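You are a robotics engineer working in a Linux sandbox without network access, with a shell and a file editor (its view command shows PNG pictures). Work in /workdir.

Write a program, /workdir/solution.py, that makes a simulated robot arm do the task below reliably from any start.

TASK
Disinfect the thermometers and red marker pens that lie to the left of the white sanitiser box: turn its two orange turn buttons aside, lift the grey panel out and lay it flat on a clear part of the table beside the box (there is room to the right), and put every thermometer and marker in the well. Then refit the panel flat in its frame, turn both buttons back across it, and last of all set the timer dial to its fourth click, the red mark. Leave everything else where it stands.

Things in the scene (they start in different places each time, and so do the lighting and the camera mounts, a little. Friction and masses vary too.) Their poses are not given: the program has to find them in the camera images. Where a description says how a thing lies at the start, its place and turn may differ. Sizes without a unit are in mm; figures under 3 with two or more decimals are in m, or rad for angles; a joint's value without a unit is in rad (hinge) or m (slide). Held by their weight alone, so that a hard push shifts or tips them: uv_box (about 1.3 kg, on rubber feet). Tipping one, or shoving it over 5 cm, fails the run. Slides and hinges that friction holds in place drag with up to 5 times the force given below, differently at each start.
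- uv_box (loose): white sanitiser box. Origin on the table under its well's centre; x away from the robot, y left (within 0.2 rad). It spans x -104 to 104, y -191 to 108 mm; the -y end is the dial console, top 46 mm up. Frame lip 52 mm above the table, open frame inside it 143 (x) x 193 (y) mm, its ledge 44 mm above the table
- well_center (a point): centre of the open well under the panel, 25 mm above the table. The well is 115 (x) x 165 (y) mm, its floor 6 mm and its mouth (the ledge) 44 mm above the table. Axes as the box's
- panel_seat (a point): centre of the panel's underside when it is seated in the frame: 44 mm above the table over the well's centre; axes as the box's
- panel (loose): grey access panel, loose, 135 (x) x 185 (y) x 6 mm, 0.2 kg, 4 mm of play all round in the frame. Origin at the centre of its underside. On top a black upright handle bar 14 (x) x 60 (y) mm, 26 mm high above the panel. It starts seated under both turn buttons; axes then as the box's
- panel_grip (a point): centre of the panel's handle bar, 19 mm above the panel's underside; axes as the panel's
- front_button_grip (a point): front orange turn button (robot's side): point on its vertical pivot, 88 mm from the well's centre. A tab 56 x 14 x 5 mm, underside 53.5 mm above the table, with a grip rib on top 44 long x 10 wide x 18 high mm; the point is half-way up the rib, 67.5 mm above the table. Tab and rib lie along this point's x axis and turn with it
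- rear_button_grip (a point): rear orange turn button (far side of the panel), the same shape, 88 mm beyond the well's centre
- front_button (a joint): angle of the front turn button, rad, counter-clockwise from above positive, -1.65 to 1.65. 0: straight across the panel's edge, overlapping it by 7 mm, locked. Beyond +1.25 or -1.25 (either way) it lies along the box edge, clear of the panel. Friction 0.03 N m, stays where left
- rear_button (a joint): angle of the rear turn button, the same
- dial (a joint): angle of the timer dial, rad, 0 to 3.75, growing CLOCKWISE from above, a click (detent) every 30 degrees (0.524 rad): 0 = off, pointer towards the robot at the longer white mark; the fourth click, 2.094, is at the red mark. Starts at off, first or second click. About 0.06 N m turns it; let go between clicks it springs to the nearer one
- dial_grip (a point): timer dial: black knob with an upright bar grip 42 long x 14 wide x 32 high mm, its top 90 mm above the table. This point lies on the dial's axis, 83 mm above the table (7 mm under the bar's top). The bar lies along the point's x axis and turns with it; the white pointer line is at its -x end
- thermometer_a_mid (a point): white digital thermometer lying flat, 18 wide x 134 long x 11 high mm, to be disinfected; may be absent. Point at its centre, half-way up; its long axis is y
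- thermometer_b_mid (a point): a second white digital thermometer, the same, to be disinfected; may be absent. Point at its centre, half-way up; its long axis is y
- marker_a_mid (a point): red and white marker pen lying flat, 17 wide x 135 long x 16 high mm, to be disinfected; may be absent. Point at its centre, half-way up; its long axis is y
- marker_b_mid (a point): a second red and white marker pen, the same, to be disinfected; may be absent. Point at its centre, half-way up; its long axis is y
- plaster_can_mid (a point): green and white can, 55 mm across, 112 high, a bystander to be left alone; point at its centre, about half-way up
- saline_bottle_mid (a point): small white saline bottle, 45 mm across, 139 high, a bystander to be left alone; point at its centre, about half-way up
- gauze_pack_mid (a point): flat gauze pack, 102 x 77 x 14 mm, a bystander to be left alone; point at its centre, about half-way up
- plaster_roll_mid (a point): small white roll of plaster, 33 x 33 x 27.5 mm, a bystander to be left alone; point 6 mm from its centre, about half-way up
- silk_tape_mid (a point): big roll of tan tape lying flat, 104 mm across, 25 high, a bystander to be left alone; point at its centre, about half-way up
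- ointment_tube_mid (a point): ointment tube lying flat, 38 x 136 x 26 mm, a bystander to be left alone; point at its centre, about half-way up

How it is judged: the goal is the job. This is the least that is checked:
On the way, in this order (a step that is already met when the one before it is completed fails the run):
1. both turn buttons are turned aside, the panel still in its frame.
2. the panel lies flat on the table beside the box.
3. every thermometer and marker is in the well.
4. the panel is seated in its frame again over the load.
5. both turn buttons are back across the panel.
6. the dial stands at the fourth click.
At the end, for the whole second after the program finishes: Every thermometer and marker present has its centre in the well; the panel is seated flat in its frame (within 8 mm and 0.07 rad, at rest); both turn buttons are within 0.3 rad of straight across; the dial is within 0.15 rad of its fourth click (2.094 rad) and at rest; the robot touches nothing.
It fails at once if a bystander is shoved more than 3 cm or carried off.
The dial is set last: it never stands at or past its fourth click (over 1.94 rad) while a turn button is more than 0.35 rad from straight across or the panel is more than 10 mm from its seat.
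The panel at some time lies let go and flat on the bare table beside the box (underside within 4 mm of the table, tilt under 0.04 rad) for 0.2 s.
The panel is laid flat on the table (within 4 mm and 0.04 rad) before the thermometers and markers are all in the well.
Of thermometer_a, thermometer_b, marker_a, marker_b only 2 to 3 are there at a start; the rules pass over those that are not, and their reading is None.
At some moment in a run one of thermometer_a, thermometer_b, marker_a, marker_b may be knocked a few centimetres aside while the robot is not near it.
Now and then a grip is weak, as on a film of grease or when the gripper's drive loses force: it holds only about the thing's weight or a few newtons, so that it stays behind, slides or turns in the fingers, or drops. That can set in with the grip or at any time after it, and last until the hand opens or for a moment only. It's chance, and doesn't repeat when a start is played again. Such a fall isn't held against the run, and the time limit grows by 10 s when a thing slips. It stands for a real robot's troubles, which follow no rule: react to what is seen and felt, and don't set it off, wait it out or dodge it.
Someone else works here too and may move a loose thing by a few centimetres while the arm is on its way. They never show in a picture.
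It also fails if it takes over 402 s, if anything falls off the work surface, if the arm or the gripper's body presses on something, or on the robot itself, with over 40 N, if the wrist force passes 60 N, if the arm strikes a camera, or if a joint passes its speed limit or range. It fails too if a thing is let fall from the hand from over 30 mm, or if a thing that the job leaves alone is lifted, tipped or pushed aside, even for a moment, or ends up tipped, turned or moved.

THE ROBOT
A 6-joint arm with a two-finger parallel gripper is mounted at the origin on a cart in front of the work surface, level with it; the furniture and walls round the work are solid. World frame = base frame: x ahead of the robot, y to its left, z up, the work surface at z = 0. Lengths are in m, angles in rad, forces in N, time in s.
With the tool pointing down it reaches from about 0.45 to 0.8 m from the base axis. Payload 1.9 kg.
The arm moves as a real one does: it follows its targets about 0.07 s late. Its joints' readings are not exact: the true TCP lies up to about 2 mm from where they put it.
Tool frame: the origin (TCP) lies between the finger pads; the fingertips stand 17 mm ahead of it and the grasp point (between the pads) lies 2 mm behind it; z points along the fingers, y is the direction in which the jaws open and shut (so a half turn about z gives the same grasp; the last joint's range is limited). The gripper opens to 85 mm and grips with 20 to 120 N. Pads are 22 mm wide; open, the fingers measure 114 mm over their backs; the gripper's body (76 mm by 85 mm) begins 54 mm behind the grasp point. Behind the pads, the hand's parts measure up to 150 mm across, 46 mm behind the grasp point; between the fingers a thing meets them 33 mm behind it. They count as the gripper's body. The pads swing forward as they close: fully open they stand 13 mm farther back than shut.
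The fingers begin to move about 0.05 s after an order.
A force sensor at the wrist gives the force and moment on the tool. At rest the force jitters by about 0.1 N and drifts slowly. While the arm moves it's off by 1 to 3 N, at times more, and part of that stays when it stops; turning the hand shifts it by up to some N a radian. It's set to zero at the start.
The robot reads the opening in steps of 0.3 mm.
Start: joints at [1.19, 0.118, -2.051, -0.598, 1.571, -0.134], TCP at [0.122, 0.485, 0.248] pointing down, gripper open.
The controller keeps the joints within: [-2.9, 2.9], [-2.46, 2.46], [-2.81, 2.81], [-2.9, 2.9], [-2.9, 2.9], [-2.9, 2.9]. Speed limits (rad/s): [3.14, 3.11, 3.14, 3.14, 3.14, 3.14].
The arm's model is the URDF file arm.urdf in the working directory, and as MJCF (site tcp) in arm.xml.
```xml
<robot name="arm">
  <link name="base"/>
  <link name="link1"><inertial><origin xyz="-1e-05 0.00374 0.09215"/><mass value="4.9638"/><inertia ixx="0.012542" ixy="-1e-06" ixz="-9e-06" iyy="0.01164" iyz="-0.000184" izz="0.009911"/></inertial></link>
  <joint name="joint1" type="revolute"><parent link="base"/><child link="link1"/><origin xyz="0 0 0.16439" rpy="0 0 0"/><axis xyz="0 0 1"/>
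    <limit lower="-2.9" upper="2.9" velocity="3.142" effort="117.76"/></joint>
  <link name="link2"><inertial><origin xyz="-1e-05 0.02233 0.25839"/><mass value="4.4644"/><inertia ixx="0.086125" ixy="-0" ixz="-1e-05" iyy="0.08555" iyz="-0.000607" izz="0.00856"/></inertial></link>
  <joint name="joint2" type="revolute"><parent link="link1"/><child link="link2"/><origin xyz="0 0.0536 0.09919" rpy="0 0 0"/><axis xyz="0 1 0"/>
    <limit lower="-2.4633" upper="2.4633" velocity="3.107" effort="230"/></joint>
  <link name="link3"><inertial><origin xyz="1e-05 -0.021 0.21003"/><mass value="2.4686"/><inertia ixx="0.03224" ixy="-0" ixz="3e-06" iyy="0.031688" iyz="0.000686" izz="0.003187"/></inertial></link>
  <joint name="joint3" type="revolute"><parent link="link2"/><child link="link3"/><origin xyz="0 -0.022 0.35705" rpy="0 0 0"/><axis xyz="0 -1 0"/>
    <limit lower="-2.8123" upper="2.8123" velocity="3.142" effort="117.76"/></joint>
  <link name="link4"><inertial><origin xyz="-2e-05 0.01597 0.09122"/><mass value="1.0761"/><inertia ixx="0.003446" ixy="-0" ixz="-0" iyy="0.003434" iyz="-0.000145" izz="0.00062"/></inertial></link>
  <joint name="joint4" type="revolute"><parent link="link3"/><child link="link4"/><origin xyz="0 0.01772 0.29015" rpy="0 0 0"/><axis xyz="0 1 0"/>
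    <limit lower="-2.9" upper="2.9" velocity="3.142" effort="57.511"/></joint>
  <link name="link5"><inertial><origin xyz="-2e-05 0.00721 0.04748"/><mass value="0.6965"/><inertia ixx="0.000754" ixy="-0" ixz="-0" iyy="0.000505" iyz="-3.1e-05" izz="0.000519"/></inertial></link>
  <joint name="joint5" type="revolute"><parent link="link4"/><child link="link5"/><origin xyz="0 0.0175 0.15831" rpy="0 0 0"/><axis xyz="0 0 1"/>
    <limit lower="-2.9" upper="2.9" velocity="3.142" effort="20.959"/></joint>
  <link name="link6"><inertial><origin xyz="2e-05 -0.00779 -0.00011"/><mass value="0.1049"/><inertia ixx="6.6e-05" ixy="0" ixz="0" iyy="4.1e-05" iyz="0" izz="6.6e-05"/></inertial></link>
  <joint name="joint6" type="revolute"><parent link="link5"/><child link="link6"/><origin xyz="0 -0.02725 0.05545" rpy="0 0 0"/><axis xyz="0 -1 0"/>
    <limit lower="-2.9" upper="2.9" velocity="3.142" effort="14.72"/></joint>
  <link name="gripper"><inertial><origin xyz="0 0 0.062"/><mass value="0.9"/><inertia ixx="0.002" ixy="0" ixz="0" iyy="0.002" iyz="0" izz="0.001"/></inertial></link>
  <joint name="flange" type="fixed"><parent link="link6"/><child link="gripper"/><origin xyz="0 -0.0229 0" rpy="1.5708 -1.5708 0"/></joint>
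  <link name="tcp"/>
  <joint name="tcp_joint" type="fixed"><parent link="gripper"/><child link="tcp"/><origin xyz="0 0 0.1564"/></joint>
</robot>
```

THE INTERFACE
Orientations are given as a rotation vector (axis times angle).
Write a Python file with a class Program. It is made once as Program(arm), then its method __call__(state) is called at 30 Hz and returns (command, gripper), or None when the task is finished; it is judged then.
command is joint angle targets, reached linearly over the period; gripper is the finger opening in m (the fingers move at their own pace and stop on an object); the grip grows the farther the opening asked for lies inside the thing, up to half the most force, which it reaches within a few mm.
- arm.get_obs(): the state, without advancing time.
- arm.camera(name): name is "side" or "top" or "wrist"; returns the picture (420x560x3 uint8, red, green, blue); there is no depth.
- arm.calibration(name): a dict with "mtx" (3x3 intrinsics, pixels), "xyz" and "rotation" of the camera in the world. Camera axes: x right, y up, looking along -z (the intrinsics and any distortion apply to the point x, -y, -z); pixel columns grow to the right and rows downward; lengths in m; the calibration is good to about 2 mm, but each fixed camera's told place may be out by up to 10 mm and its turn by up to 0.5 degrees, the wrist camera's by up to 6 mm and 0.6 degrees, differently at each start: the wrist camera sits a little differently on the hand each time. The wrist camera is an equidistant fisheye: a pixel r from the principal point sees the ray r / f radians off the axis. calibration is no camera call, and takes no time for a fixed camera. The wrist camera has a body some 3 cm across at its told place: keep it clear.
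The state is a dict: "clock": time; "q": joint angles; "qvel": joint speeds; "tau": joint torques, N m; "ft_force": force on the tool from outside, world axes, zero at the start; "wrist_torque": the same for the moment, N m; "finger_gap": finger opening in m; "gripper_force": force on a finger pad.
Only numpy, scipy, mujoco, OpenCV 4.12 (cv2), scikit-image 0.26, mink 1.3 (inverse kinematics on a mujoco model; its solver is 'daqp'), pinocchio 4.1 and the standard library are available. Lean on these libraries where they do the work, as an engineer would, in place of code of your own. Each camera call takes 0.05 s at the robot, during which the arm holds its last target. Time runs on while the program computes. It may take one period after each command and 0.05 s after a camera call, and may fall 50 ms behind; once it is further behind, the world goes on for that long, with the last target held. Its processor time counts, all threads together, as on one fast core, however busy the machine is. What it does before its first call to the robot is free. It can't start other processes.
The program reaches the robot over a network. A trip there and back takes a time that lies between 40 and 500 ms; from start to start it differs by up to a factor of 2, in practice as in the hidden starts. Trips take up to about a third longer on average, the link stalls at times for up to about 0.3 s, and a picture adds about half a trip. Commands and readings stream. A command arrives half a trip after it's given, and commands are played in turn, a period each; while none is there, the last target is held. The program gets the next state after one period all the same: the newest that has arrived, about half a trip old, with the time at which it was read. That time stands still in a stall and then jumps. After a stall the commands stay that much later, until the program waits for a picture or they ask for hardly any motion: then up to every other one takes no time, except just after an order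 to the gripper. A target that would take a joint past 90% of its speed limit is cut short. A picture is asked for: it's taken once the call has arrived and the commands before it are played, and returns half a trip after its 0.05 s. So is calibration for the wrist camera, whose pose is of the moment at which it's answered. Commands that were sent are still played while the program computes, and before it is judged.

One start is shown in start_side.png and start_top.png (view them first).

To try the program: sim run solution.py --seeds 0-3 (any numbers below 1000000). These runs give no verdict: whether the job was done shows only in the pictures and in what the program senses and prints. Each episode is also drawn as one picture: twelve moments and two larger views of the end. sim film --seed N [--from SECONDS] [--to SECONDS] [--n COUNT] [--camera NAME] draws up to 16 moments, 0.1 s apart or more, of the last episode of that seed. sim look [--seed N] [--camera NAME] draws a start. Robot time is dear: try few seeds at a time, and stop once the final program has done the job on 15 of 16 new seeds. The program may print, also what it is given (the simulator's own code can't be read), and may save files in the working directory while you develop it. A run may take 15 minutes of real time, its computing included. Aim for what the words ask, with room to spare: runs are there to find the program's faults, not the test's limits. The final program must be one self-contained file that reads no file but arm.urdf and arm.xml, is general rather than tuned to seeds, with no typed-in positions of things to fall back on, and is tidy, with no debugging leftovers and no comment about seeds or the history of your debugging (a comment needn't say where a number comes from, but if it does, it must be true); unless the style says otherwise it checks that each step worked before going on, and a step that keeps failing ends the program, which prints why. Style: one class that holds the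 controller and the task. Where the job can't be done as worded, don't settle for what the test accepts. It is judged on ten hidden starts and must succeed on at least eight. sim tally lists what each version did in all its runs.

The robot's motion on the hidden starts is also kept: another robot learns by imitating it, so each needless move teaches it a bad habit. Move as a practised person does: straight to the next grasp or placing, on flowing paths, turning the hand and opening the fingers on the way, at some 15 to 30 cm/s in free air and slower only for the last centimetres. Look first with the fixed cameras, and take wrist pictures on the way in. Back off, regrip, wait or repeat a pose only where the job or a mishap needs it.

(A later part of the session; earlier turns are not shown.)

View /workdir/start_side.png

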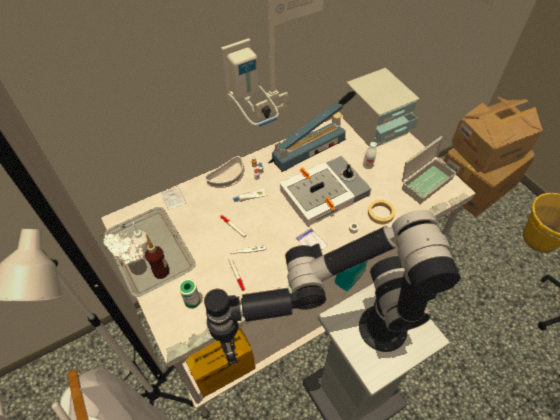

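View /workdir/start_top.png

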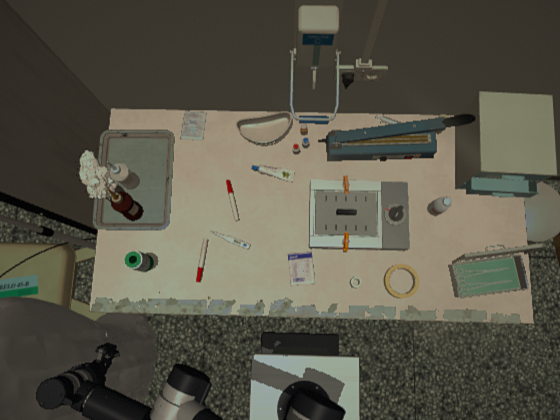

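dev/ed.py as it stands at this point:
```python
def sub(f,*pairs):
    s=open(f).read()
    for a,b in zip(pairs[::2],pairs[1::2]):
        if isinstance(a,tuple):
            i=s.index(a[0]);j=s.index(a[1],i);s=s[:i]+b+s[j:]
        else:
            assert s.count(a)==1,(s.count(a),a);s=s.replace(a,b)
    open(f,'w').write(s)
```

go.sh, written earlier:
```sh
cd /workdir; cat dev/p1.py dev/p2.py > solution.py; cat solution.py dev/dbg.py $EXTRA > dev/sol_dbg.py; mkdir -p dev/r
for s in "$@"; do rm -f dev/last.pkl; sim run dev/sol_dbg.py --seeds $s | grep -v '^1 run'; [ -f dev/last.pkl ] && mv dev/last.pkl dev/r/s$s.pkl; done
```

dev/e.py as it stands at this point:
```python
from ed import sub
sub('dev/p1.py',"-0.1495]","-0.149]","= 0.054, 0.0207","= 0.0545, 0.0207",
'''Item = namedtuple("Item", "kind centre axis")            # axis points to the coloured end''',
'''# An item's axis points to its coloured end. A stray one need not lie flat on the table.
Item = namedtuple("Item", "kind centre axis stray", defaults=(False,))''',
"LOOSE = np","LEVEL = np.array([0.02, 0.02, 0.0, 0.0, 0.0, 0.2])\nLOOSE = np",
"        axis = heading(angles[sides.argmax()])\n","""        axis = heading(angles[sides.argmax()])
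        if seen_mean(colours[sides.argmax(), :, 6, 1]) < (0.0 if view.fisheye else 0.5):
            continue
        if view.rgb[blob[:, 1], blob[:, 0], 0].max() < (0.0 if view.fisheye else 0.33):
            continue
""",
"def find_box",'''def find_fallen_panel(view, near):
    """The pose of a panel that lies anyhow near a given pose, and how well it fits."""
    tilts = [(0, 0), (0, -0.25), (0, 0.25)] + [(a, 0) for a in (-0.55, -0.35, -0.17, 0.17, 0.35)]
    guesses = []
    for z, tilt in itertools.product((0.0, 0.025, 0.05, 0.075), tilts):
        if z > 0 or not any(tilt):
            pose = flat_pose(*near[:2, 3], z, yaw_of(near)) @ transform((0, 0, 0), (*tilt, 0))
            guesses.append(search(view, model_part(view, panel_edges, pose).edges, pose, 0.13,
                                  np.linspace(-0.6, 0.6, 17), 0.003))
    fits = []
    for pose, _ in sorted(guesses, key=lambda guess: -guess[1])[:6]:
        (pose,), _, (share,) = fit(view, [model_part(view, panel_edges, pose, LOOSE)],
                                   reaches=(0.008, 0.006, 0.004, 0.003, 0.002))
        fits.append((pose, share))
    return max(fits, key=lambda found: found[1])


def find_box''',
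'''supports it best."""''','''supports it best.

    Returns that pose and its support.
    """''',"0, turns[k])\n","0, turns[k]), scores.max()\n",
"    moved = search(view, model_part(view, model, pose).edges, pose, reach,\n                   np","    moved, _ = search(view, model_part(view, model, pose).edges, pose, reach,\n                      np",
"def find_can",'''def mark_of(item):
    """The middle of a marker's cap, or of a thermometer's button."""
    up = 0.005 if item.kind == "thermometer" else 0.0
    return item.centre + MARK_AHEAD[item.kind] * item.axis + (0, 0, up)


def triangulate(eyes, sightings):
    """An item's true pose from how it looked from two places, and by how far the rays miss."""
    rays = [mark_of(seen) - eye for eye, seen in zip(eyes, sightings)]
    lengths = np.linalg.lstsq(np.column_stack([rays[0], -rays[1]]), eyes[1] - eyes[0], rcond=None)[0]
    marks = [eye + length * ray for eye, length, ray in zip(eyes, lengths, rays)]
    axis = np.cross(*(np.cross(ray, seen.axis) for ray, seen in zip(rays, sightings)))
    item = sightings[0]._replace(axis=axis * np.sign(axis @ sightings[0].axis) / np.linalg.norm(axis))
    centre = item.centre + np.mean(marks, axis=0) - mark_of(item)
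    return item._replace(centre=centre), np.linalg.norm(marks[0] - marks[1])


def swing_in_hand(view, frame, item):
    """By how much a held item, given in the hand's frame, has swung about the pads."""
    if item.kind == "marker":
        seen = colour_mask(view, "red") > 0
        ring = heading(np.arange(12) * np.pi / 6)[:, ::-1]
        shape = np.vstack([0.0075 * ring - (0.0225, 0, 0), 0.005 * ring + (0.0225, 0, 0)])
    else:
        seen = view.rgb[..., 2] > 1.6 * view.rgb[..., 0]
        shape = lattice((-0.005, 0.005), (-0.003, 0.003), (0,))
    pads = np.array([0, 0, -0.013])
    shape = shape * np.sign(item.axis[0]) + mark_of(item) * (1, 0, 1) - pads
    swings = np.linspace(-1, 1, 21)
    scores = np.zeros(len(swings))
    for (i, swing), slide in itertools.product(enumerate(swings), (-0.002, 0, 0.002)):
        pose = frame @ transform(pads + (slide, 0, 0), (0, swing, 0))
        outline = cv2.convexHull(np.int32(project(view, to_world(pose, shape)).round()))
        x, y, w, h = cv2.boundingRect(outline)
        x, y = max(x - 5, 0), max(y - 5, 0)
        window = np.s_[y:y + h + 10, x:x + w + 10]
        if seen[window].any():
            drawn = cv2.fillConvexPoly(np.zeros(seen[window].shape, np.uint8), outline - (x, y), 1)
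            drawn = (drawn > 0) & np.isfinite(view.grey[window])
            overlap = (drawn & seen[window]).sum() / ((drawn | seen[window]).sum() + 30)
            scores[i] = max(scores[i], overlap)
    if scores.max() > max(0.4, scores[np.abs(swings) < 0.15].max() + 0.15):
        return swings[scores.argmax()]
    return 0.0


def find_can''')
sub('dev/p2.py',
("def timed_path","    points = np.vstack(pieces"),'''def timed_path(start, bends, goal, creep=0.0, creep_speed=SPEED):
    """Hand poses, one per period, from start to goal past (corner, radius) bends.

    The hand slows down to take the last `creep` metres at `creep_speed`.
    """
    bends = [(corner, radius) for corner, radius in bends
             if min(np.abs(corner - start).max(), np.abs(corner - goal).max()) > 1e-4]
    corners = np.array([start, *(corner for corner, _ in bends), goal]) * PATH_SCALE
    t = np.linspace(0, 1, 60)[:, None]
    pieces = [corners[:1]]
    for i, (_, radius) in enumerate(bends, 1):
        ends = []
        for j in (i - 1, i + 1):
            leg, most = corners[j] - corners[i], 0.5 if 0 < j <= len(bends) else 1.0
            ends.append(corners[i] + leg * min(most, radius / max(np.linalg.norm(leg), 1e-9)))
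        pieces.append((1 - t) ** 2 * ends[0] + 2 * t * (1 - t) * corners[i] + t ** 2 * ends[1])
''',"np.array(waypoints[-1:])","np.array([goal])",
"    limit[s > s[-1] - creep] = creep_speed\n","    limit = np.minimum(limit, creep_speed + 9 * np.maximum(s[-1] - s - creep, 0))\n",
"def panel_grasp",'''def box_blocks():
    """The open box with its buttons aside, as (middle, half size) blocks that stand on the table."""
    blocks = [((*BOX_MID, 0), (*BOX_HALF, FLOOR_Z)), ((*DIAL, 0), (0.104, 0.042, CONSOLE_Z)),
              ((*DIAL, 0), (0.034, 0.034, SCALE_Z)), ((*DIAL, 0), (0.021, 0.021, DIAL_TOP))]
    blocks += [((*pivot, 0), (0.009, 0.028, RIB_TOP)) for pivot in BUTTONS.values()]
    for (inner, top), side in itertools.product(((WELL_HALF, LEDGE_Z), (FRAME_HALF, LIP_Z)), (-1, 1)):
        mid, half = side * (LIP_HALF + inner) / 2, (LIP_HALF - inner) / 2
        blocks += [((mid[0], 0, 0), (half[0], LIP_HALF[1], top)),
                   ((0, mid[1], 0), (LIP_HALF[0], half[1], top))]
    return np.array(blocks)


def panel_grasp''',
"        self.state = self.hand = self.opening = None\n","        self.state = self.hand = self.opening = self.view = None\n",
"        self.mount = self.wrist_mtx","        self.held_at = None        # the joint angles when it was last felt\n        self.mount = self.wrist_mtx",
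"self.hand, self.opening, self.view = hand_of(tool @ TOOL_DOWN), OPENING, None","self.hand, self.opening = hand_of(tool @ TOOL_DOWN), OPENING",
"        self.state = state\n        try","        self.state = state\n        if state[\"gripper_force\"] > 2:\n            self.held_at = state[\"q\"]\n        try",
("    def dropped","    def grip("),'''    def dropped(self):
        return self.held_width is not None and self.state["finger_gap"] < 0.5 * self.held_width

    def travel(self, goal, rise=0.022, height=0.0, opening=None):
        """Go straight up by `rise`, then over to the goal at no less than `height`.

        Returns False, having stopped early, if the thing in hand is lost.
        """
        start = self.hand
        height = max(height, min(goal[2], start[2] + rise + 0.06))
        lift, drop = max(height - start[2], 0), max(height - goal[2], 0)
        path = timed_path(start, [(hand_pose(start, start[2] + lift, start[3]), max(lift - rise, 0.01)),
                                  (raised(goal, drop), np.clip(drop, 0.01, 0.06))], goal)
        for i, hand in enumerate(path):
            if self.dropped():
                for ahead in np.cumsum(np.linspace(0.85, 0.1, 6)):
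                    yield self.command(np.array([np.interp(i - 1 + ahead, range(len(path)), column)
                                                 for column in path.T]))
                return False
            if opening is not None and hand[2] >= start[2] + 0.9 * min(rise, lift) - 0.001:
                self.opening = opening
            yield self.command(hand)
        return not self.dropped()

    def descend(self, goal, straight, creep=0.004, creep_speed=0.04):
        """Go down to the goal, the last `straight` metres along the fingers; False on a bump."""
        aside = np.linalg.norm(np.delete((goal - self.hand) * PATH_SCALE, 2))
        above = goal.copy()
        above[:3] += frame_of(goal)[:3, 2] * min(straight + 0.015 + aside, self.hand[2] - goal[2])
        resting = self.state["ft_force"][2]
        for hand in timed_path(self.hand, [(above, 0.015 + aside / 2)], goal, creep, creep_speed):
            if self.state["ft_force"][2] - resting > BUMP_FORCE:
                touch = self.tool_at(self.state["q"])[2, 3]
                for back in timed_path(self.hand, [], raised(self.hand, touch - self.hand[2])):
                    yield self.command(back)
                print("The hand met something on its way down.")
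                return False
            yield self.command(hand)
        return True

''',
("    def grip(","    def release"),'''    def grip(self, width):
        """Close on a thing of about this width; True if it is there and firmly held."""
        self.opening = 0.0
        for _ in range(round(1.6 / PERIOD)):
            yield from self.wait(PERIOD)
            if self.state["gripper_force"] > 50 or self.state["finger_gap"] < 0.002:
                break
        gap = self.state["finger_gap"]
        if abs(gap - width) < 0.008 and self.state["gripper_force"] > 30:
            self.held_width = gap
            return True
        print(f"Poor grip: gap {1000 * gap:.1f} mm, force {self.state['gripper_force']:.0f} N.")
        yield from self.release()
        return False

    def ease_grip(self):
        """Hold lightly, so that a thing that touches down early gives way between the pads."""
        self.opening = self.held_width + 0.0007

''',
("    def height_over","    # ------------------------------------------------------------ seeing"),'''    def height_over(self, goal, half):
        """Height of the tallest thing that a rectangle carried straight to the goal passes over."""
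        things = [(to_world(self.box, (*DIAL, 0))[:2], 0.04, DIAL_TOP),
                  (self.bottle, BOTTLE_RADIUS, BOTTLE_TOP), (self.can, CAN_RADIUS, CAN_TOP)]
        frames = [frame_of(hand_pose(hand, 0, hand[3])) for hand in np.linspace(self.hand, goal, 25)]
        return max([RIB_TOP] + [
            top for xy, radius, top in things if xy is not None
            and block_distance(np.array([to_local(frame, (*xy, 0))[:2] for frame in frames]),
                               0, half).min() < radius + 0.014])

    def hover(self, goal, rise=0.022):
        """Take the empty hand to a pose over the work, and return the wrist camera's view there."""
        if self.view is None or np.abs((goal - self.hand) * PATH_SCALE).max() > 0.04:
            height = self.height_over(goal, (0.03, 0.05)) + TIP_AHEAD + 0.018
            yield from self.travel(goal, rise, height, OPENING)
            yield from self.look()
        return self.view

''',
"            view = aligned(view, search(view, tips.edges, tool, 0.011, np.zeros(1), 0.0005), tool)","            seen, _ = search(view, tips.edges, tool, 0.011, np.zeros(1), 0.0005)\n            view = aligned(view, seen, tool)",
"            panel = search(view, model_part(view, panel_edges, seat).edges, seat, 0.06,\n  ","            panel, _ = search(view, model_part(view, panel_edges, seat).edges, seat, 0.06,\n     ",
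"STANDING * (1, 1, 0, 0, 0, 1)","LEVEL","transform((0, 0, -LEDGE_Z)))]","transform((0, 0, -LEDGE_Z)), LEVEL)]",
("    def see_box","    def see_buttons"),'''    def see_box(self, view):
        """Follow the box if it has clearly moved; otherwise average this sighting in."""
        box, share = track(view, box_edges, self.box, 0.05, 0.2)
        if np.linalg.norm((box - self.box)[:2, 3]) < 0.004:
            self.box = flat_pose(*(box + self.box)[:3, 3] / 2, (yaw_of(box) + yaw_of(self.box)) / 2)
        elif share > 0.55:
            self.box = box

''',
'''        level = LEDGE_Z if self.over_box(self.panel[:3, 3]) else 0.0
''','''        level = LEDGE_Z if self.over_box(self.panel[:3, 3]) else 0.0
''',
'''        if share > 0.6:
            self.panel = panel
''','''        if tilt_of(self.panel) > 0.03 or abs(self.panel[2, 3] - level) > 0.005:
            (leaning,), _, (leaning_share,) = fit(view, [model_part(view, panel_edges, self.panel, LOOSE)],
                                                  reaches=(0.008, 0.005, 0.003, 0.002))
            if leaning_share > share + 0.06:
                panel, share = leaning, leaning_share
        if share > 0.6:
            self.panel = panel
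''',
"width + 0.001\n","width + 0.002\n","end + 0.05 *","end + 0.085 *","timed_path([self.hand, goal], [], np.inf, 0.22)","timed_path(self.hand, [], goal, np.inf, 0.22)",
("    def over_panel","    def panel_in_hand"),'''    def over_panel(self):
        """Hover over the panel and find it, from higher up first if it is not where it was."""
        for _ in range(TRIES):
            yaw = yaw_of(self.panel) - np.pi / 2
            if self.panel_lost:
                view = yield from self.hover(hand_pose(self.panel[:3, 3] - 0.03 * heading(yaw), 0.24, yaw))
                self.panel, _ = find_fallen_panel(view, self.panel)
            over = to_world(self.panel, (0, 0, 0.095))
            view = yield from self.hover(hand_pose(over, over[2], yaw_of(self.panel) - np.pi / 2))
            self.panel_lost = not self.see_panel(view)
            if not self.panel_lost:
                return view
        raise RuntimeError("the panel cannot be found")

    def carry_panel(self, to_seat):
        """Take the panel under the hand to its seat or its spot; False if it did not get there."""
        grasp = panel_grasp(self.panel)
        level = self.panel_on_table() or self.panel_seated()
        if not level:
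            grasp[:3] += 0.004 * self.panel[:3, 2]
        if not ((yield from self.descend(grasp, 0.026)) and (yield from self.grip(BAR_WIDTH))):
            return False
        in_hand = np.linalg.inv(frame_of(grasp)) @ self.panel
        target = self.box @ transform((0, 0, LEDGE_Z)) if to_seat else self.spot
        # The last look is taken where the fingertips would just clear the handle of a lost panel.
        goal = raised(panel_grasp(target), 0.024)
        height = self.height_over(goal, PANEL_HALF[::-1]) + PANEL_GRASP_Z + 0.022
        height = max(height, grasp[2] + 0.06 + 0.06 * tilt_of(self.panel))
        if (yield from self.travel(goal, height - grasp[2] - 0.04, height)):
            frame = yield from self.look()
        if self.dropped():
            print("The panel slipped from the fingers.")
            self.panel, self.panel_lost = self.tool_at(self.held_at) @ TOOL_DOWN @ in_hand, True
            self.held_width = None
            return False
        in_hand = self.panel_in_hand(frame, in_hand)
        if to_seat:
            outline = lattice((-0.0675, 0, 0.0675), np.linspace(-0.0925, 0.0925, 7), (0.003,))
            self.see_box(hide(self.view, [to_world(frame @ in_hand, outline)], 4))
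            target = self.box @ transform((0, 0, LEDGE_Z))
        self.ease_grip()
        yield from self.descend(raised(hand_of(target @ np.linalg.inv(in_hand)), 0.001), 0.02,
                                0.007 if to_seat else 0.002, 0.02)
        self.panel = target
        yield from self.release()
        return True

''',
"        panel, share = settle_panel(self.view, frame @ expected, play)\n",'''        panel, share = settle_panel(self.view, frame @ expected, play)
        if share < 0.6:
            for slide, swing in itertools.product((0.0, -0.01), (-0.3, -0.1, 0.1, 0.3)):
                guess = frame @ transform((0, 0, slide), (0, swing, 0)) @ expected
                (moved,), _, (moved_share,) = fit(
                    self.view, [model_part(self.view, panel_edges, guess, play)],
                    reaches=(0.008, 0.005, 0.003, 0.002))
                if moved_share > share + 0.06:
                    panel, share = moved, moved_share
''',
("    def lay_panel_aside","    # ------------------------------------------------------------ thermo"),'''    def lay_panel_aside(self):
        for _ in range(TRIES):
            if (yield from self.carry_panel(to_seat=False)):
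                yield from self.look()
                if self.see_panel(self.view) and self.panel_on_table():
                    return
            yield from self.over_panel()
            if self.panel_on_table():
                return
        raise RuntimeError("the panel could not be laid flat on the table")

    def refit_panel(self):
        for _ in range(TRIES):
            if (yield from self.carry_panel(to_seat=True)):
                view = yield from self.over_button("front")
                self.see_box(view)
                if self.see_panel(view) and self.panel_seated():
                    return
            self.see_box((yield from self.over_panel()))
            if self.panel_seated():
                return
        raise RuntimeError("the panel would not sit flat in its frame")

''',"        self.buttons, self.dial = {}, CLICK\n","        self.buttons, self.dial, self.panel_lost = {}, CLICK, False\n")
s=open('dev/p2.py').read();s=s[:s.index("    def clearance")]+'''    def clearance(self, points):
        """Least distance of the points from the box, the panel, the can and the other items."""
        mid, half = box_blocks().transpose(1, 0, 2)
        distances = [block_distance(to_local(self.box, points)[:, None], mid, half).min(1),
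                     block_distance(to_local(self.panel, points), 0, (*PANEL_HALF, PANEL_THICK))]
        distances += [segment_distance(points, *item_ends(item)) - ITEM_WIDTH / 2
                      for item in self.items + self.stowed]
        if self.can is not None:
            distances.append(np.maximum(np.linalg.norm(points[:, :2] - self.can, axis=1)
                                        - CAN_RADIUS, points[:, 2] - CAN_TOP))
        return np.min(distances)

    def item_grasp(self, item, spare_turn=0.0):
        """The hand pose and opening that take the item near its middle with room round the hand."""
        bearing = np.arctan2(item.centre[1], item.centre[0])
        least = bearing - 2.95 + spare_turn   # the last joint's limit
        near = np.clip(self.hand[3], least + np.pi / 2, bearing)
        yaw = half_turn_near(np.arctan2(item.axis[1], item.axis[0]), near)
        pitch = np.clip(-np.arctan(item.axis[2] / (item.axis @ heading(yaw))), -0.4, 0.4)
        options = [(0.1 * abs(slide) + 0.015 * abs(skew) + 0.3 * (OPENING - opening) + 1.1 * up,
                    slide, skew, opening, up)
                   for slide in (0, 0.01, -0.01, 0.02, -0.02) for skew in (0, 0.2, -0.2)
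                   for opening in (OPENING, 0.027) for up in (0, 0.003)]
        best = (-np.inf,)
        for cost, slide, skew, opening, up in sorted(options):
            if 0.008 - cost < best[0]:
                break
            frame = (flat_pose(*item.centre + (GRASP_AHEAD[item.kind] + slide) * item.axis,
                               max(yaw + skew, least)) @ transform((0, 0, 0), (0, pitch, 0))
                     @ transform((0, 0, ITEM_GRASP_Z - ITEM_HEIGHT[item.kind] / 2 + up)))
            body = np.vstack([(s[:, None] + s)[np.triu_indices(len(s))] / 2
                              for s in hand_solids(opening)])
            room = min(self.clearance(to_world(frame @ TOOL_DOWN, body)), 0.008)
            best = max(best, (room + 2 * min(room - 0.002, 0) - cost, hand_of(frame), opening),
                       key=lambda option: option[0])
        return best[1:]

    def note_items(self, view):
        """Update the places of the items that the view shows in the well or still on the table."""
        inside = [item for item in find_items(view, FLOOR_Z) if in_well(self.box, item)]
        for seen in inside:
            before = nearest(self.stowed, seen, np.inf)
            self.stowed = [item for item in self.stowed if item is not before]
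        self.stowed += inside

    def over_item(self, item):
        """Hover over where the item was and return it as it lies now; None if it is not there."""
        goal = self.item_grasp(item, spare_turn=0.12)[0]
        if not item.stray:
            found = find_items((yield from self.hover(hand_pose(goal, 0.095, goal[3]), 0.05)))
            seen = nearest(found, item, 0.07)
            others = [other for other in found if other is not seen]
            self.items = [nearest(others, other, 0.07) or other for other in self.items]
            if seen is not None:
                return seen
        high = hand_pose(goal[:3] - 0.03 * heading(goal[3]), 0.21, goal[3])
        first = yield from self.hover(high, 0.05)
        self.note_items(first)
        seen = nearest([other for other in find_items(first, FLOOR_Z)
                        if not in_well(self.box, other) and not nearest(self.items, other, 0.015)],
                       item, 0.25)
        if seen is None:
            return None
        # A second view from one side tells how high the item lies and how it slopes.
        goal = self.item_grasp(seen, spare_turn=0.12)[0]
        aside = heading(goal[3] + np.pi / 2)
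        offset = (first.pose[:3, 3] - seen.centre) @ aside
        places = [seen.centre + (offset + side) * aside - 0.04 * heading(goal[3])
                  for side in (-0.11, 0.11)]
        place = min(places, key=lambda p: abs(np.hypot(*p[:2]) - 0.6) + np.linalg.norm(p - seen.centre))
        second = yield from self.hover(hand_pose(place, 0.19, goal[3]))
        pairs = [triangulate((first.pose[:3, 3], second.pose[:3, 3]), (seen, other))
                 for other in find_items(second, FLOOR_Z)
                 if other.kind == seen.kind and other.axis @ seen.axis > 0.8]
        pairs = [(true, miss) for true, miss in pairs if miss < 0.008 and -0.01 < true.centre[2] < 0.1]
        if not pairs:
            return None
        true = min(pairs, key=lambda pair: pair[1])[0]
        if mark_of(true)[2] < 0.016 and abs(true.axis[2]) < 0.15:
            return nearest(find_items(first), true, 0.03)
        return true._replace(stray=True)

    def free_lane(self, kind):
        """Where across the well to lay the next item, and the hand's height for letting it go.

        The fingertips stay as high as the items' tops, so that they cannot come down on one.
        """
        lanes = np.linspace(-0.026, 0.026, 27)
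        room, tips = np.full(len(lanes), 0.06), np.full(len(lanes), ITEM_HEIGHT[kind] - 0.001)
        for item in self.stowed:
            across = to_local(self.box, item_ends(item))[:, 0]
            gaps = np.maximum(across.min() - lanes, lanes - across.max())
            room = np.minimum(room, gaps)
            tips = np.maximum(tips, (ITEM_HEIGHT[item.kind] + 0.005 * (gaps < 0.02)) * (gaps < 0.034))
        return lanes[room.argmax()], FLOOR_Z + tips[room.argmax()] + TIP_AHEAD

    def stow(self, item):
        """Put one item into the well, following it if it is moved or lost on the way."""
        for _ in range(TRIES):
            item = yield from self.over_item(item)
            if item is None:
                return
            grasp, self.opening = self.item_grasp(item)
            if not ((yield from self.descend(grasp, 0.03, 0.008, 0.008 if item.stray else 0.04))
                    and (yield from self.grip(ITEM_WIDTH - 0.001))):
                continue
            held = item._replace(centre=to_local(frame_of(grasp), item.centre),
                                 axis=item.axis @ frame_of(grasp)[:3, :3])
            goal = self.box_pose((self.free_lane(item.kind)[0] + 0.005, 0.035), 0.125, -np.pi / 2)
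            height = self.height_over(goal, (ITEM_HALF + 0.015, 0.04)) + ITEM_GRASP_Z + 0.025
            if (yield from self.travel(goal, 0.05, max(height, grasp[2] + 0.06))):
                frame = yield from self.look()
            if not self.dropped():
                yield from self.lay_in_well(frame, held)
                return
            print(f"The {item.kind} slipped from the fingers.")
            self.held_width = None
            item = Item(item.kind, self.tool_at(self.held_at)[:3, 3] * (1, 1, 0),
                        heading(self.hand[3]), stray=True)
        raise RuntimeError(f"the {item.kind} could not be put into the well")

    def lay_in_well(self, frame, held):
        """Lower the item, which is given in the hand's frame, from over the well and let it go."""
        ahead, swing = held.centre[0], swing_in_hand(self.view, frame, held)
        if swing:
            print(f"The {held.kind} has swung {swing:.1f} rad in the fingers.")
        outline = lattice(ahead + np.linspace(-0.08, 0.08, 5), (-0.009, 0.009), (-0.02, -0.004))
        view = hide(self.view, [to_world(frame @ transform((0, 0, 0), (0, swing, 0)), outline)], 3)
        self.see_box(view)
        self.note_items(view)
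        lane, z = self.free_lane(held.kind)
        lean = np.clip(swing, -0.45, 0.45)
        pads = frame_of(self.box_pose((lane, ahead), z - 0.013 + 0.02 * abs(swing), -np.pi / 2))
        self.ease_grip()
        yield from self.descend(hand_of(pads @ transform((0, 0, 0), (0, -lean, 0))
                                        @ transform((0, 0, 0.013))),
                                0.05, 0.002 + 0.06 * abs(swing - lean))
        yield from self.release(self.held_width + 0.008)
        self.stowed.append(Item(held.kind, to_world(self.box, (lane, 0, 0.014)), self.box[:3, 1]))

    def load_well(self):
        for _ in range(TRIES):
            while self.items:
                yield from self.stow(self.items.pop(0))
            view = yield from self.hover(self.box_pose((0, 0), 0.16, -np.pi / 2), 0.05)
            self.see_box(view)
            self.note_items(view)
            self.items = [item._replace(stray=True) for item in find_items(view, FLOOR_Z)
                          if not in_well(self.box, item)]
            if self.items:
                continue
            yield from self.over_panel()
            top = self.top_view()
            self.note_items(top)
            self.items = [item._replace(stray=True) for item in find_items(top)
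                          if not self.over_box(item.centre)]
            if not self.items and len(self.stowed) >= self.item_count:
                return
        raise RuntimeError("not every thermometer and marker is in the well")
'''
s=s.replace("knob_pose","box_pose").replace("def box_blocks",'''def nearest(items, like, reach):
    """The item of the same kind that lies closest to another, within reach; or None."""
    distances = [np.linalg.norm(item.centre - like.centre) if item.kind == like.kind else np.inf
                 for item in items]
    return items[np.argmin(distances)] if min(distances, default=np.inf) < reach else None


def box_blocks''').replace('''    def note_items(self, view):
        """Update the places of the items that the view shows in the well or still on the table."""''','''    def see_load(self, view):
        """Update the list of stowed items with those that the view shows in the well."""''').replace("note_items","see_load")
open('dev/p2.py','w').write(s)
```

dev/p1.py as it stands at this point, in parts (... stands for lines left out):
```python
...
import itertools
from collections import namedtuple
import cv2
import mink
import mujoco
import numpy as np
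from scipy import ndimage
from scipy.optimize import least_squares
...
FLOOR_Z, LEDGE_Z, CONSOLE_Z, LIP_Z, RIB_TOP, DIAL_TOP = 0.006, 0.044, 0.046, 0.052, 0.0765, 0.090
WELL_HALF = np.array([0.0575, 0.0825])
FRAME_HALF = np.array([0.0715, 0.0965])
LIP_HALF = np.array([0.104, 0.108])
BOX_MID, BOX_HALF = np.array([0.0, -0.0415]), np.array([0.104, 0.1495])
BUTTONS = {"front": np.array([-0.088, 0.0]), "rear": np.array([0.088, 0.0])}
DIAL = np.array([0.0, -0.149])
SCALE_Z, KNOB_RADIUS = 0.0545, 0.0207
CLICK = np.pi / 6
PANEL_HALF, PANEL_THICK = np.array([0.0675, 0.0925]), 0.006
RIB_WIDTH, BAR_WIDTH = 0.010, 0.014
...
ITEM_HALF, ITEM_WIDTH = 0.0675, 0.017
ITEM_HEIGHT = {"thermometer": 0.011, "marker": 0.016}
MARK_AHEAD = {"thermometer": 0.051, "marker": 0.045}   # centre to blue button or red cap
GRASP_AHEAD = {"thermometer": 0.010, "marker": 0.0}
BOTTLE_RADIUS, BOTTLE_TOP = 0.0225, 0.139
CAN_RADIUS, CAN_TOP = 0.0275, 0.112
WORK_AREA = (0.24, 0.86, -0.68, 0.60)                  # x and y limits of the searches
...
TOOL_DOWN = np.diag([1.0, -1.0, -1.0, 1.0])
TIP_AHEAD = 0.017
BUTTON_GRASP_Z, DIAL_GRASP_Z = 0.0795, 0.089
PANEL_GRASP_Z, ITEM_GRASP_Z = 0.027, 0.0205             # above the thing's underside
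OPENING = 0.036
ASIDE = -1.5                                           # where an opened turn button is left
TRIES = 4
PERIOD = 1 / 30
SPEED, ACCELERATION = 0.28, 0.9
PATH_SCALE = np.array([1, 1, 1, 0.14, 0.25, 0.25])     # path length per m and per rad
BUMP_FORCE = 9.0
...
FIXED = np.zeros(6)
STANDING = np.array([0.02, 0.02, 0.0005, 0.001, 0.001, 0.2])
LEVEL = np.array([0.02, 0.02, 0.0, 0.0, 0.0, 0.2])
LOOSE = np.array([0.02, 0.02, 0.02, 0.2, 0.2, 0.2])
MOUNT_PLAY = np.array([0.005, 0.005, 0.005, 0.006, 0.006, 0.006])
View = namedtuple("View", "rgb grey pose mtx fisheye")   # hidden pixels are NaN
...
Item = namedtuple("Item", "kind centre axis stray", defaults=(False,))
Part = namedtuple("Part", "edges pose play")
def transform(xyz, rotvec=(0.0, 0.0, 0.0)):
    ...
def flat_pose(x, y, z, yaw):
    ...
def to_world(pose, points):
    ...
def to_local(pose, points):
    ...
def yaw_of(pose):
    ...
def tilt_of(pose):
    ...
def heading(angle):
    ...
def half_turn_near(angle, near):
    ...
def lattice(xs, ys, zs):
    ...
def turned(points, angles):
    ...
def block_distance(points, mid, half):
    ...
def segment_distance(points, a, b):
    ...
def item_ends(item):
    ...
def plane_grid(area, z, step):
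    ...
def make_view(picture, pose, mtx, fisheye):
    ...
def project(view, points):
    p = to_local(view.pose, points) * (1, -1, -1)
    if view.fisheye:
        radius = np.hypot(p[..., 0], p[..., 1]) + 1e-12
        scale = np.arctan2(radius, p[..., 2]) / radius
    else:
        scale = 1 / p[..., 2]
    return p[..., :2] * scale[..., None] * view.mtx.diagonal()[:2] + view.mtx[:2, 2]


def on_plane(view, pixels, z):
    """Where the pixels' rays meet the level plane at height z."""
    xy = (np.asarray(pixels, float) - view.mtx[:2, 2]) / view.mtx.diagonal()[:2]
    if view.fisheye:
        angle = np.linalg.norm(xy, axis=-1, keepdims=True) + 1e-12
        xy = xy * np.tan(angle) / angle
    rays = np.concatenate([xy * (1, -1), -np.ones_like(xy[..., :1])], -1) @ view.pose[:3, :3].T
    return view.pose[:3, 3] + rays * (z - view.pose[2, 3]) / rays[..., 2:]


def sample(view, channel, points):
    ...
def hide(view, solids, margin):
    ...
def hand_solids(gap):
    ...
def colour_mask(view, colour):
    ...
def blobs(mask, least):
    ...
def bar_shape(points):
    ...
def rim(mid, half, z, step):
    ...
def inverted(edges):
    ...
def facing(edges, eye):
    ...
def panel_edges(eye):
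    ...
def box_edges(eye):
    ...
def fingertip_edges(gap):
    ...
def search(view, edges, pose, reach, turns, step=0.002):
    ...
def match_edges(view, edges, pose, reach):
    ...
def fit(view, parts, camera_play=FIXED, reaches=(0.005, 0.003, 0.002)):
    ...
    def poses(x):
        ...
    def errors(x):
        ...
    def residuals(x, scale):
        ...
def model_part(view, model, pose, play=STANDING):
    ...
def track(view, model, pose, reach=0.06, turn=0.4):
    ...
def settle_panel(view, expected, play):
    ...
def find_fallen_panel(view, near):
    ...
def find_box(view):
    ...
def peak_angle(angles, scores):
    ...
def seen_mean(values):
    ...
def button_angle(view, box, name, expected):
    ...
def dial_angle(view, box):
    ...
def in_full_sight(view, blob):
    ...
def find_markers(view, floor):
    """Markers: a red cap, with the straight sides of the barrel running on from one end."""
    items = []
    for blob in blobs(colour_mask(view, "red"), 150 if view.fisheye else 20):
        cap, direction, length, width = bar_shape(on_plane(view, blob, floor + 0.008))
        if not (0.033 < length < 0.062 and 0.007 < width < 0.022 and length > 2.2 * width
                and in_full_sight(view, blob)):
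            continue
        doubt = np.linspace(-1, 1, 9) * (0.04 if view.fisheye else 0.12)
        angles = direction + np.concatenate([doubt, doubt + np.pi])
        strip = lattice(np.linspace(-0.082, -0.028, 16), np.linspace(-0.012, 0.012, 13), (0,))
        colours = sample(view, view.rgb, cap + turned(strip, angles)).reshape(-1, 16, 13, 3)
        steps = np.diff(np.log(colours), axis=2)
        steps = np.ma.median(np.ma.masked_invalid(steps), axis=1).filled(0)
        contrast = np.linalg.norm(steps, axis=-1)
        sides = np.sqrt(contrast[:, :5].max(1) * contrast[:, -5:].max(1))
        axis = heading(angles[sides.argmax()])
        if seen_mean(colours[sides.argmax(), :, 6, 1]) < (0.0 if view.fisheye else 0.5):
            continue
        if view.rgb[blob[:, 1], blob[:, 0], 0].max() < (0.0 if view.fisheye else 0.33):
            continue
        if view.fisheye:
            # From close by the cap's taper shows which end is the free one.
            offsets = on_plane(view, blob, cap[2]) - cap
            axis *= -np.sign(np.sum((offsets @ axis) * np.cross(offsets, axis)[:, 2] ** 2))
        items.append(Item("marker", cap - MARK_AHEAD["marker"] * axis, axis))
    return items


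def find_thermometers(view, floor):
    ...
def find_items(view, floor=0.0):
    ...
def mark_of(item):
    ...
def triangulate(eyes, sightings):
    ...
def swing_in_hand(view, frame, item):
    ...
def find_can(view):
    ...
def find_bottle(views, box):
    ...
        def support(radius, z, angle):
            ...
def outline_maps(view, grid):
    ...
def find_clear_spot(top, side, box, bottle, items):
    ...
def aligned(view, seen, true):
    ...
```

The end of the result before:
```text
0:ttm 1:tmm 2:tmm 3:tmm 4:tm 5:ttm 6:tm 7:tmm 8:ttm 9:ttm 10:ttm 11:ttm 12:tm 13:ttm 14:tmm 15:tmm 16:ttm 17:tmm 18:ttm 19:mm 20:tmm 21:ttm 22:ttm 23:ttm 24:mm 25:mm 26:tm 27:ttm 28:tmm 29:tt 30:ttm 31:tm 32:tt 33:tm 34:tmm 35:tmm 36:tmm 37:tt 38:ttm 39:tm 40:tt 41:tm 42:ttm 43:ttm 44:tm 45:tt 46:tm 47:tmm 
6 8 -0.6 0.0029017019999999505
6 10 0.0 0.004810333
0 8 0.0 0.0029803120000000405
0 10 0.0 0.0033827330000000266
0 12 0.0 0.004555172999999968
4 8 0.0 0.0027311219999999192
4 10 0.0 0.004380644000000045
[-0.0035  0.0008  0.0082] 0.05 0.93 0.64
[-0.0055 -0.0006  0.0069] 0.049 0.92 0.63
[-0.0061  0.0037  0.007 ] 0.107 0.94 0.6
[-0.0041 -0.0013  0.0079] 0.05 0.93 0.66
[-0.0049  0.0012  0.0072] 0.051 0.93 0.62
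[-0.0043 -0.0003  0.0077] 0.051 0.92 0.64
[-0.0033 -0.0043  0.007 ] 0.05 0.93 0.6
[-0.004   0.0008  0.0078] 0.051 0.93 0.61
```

```bash
cd /workdir; cat > dev/e.py <<'E'
from ed import sub
sub('dev/p1.py',("        if seen_mean(colours[sides","        if view.fisheye:\n            # From"),"",
"        doubt = np.linspace","""        flanks = turned(lattice((-0.01, 0, 0.01), (-0.015, 0.015), (0,)), np.array([direction]))
        if not view.fisheye and seen_mean(sample(view, view.rgb, cap + flanks)[..., 1])[0] < 0.27:
            continue   # a reddish patch on some broad, dark thing
        doubt = np.linspace""")
sub('dev/p2.py',"""            self.items = [nearest(others, other, 0.07) or other for other in self.items]
            if seen is not None:
""","""            self.items = [nearest(others, other, 0.07) or other for other in self.items]
            if seen is not None:
                self.items += [other for other in others if not self.over_box(other.centre)
                               and not nearest(self.items, other, 0.01)]
""")
E
PYTHONPATH=dev python3 dev/e.py;python3 dev/t1.py | awk '{printf "%s:%s ",$1,$3}'; echo; bash dev/go.sh 2 5 7 20 25 44
```

```text
0:ttm 1:tmm 2:tmm 3:tmm 4:tm 5:ttm 6:tm 7:tmm 8:ttm 9:ttm 10:ttm 11:ttm 12:tm 13:ttm 14:tmm 15:tmm 16:ttm 17:tmm 18:ttm 19:mm 20:tmm 21:ttm 22:ttm 23:ttm 24:mm 25:mm 26:tm 27:ttm 28:tmm 29:tt 30:ttm 31:tm 32:tt 33:tm 34:tmm 35:tmm 36:tmm 37:tt 38:ttm 39:tm 40:tt 41:tm 42:ttm 43:ttm 44:tm 45:tt 46:tm 47:tmm 
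seed 2: ran (70.76 s, 0.76 s of it while the program computed)
  peaks (forces smoothed over 0.04 s; joint_speed as a share of its limit): {'wrist_N': 14.59, 'joint_speed': 0.55}; upsets: ['thermometer_b was moved 19 mm at 22.5 s', 'marker_b knocked at 66.0 s']
  printed:
    Done: 3 items in the well, panel locked, dial at 2.09 rad.
seed 2 drawn, picture: /workdir/pics/film_21_2.png
seed 5: ran (80.92 s, 1.31 s of it while the program computed)
  peaks (forces smoothed over 0.04 s; joint_speed as a share of its limit): {'wrist_N': 11.87, 'joint_speed': 0.58}; upsets: ['marker_b knocked at 59.8 s']
  printed:
    The panel slipped from the fingers.
    Done: 3 items in the well, panel locked, dial at 2.09 rad.
seed 5 drawn, picture: /workdir/pics/film_22_5.png
seed 7: ran (76.12 s, 0.69 s of it while the program computed)
  peaks (forces smoothed over 0.04 s; joint_speed as a share of its limit): {'wrist_N': 14.28, 'joint_speed': 0.55}; upsets: ['marker_a knocked at 35.6 s']
  printed:
    Done: 3 items in the well, panel locked, dial at 2.10 rad.
seed 7 drawn, picture: /workdir/pics/film_23_7.png
seed 20: ran (73.92 s, 0.76 s of it while the program computed)
  peaks (forces smoothed over 0.04 s; joint_speed as a share of its limit): {'wrist_N': 8.75, 'joint_speed': 0.54}; upsets: ['thermometer_b was moved 26 mm at 2.1 s']
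  printed:
    Done: 3 items in the well, panel locked, dial at 2.10 rad.
seed 20 drawn, picture: /workdir/pics/film_24_20.png
seed 25: stopped at 18.57 s: the force at the wrist passed 60 N (18.57 s, 0.35 s of it while the program computed)
  peaks (forces smoothed over 0.04 s; joint_speed as a share of its limit): {'wrist_N': 70.99, 'joint_speed': 0.56}
seed 25 drawn, picture: /workdir/pics/film_25_25.png
seed 44: stopped at 19.63 s: the force at the wrist passed 60 N (19.63 s, 0.38 s of it while the program computed)
  peaks (forces smoothed over 0.04 s; joint_speed as a share of its limit): {'wrist_N': 60.52, 'joint_speed': 0.55}
seed 44 drawn, picture: /workdir/pics/film_26_44.png
```

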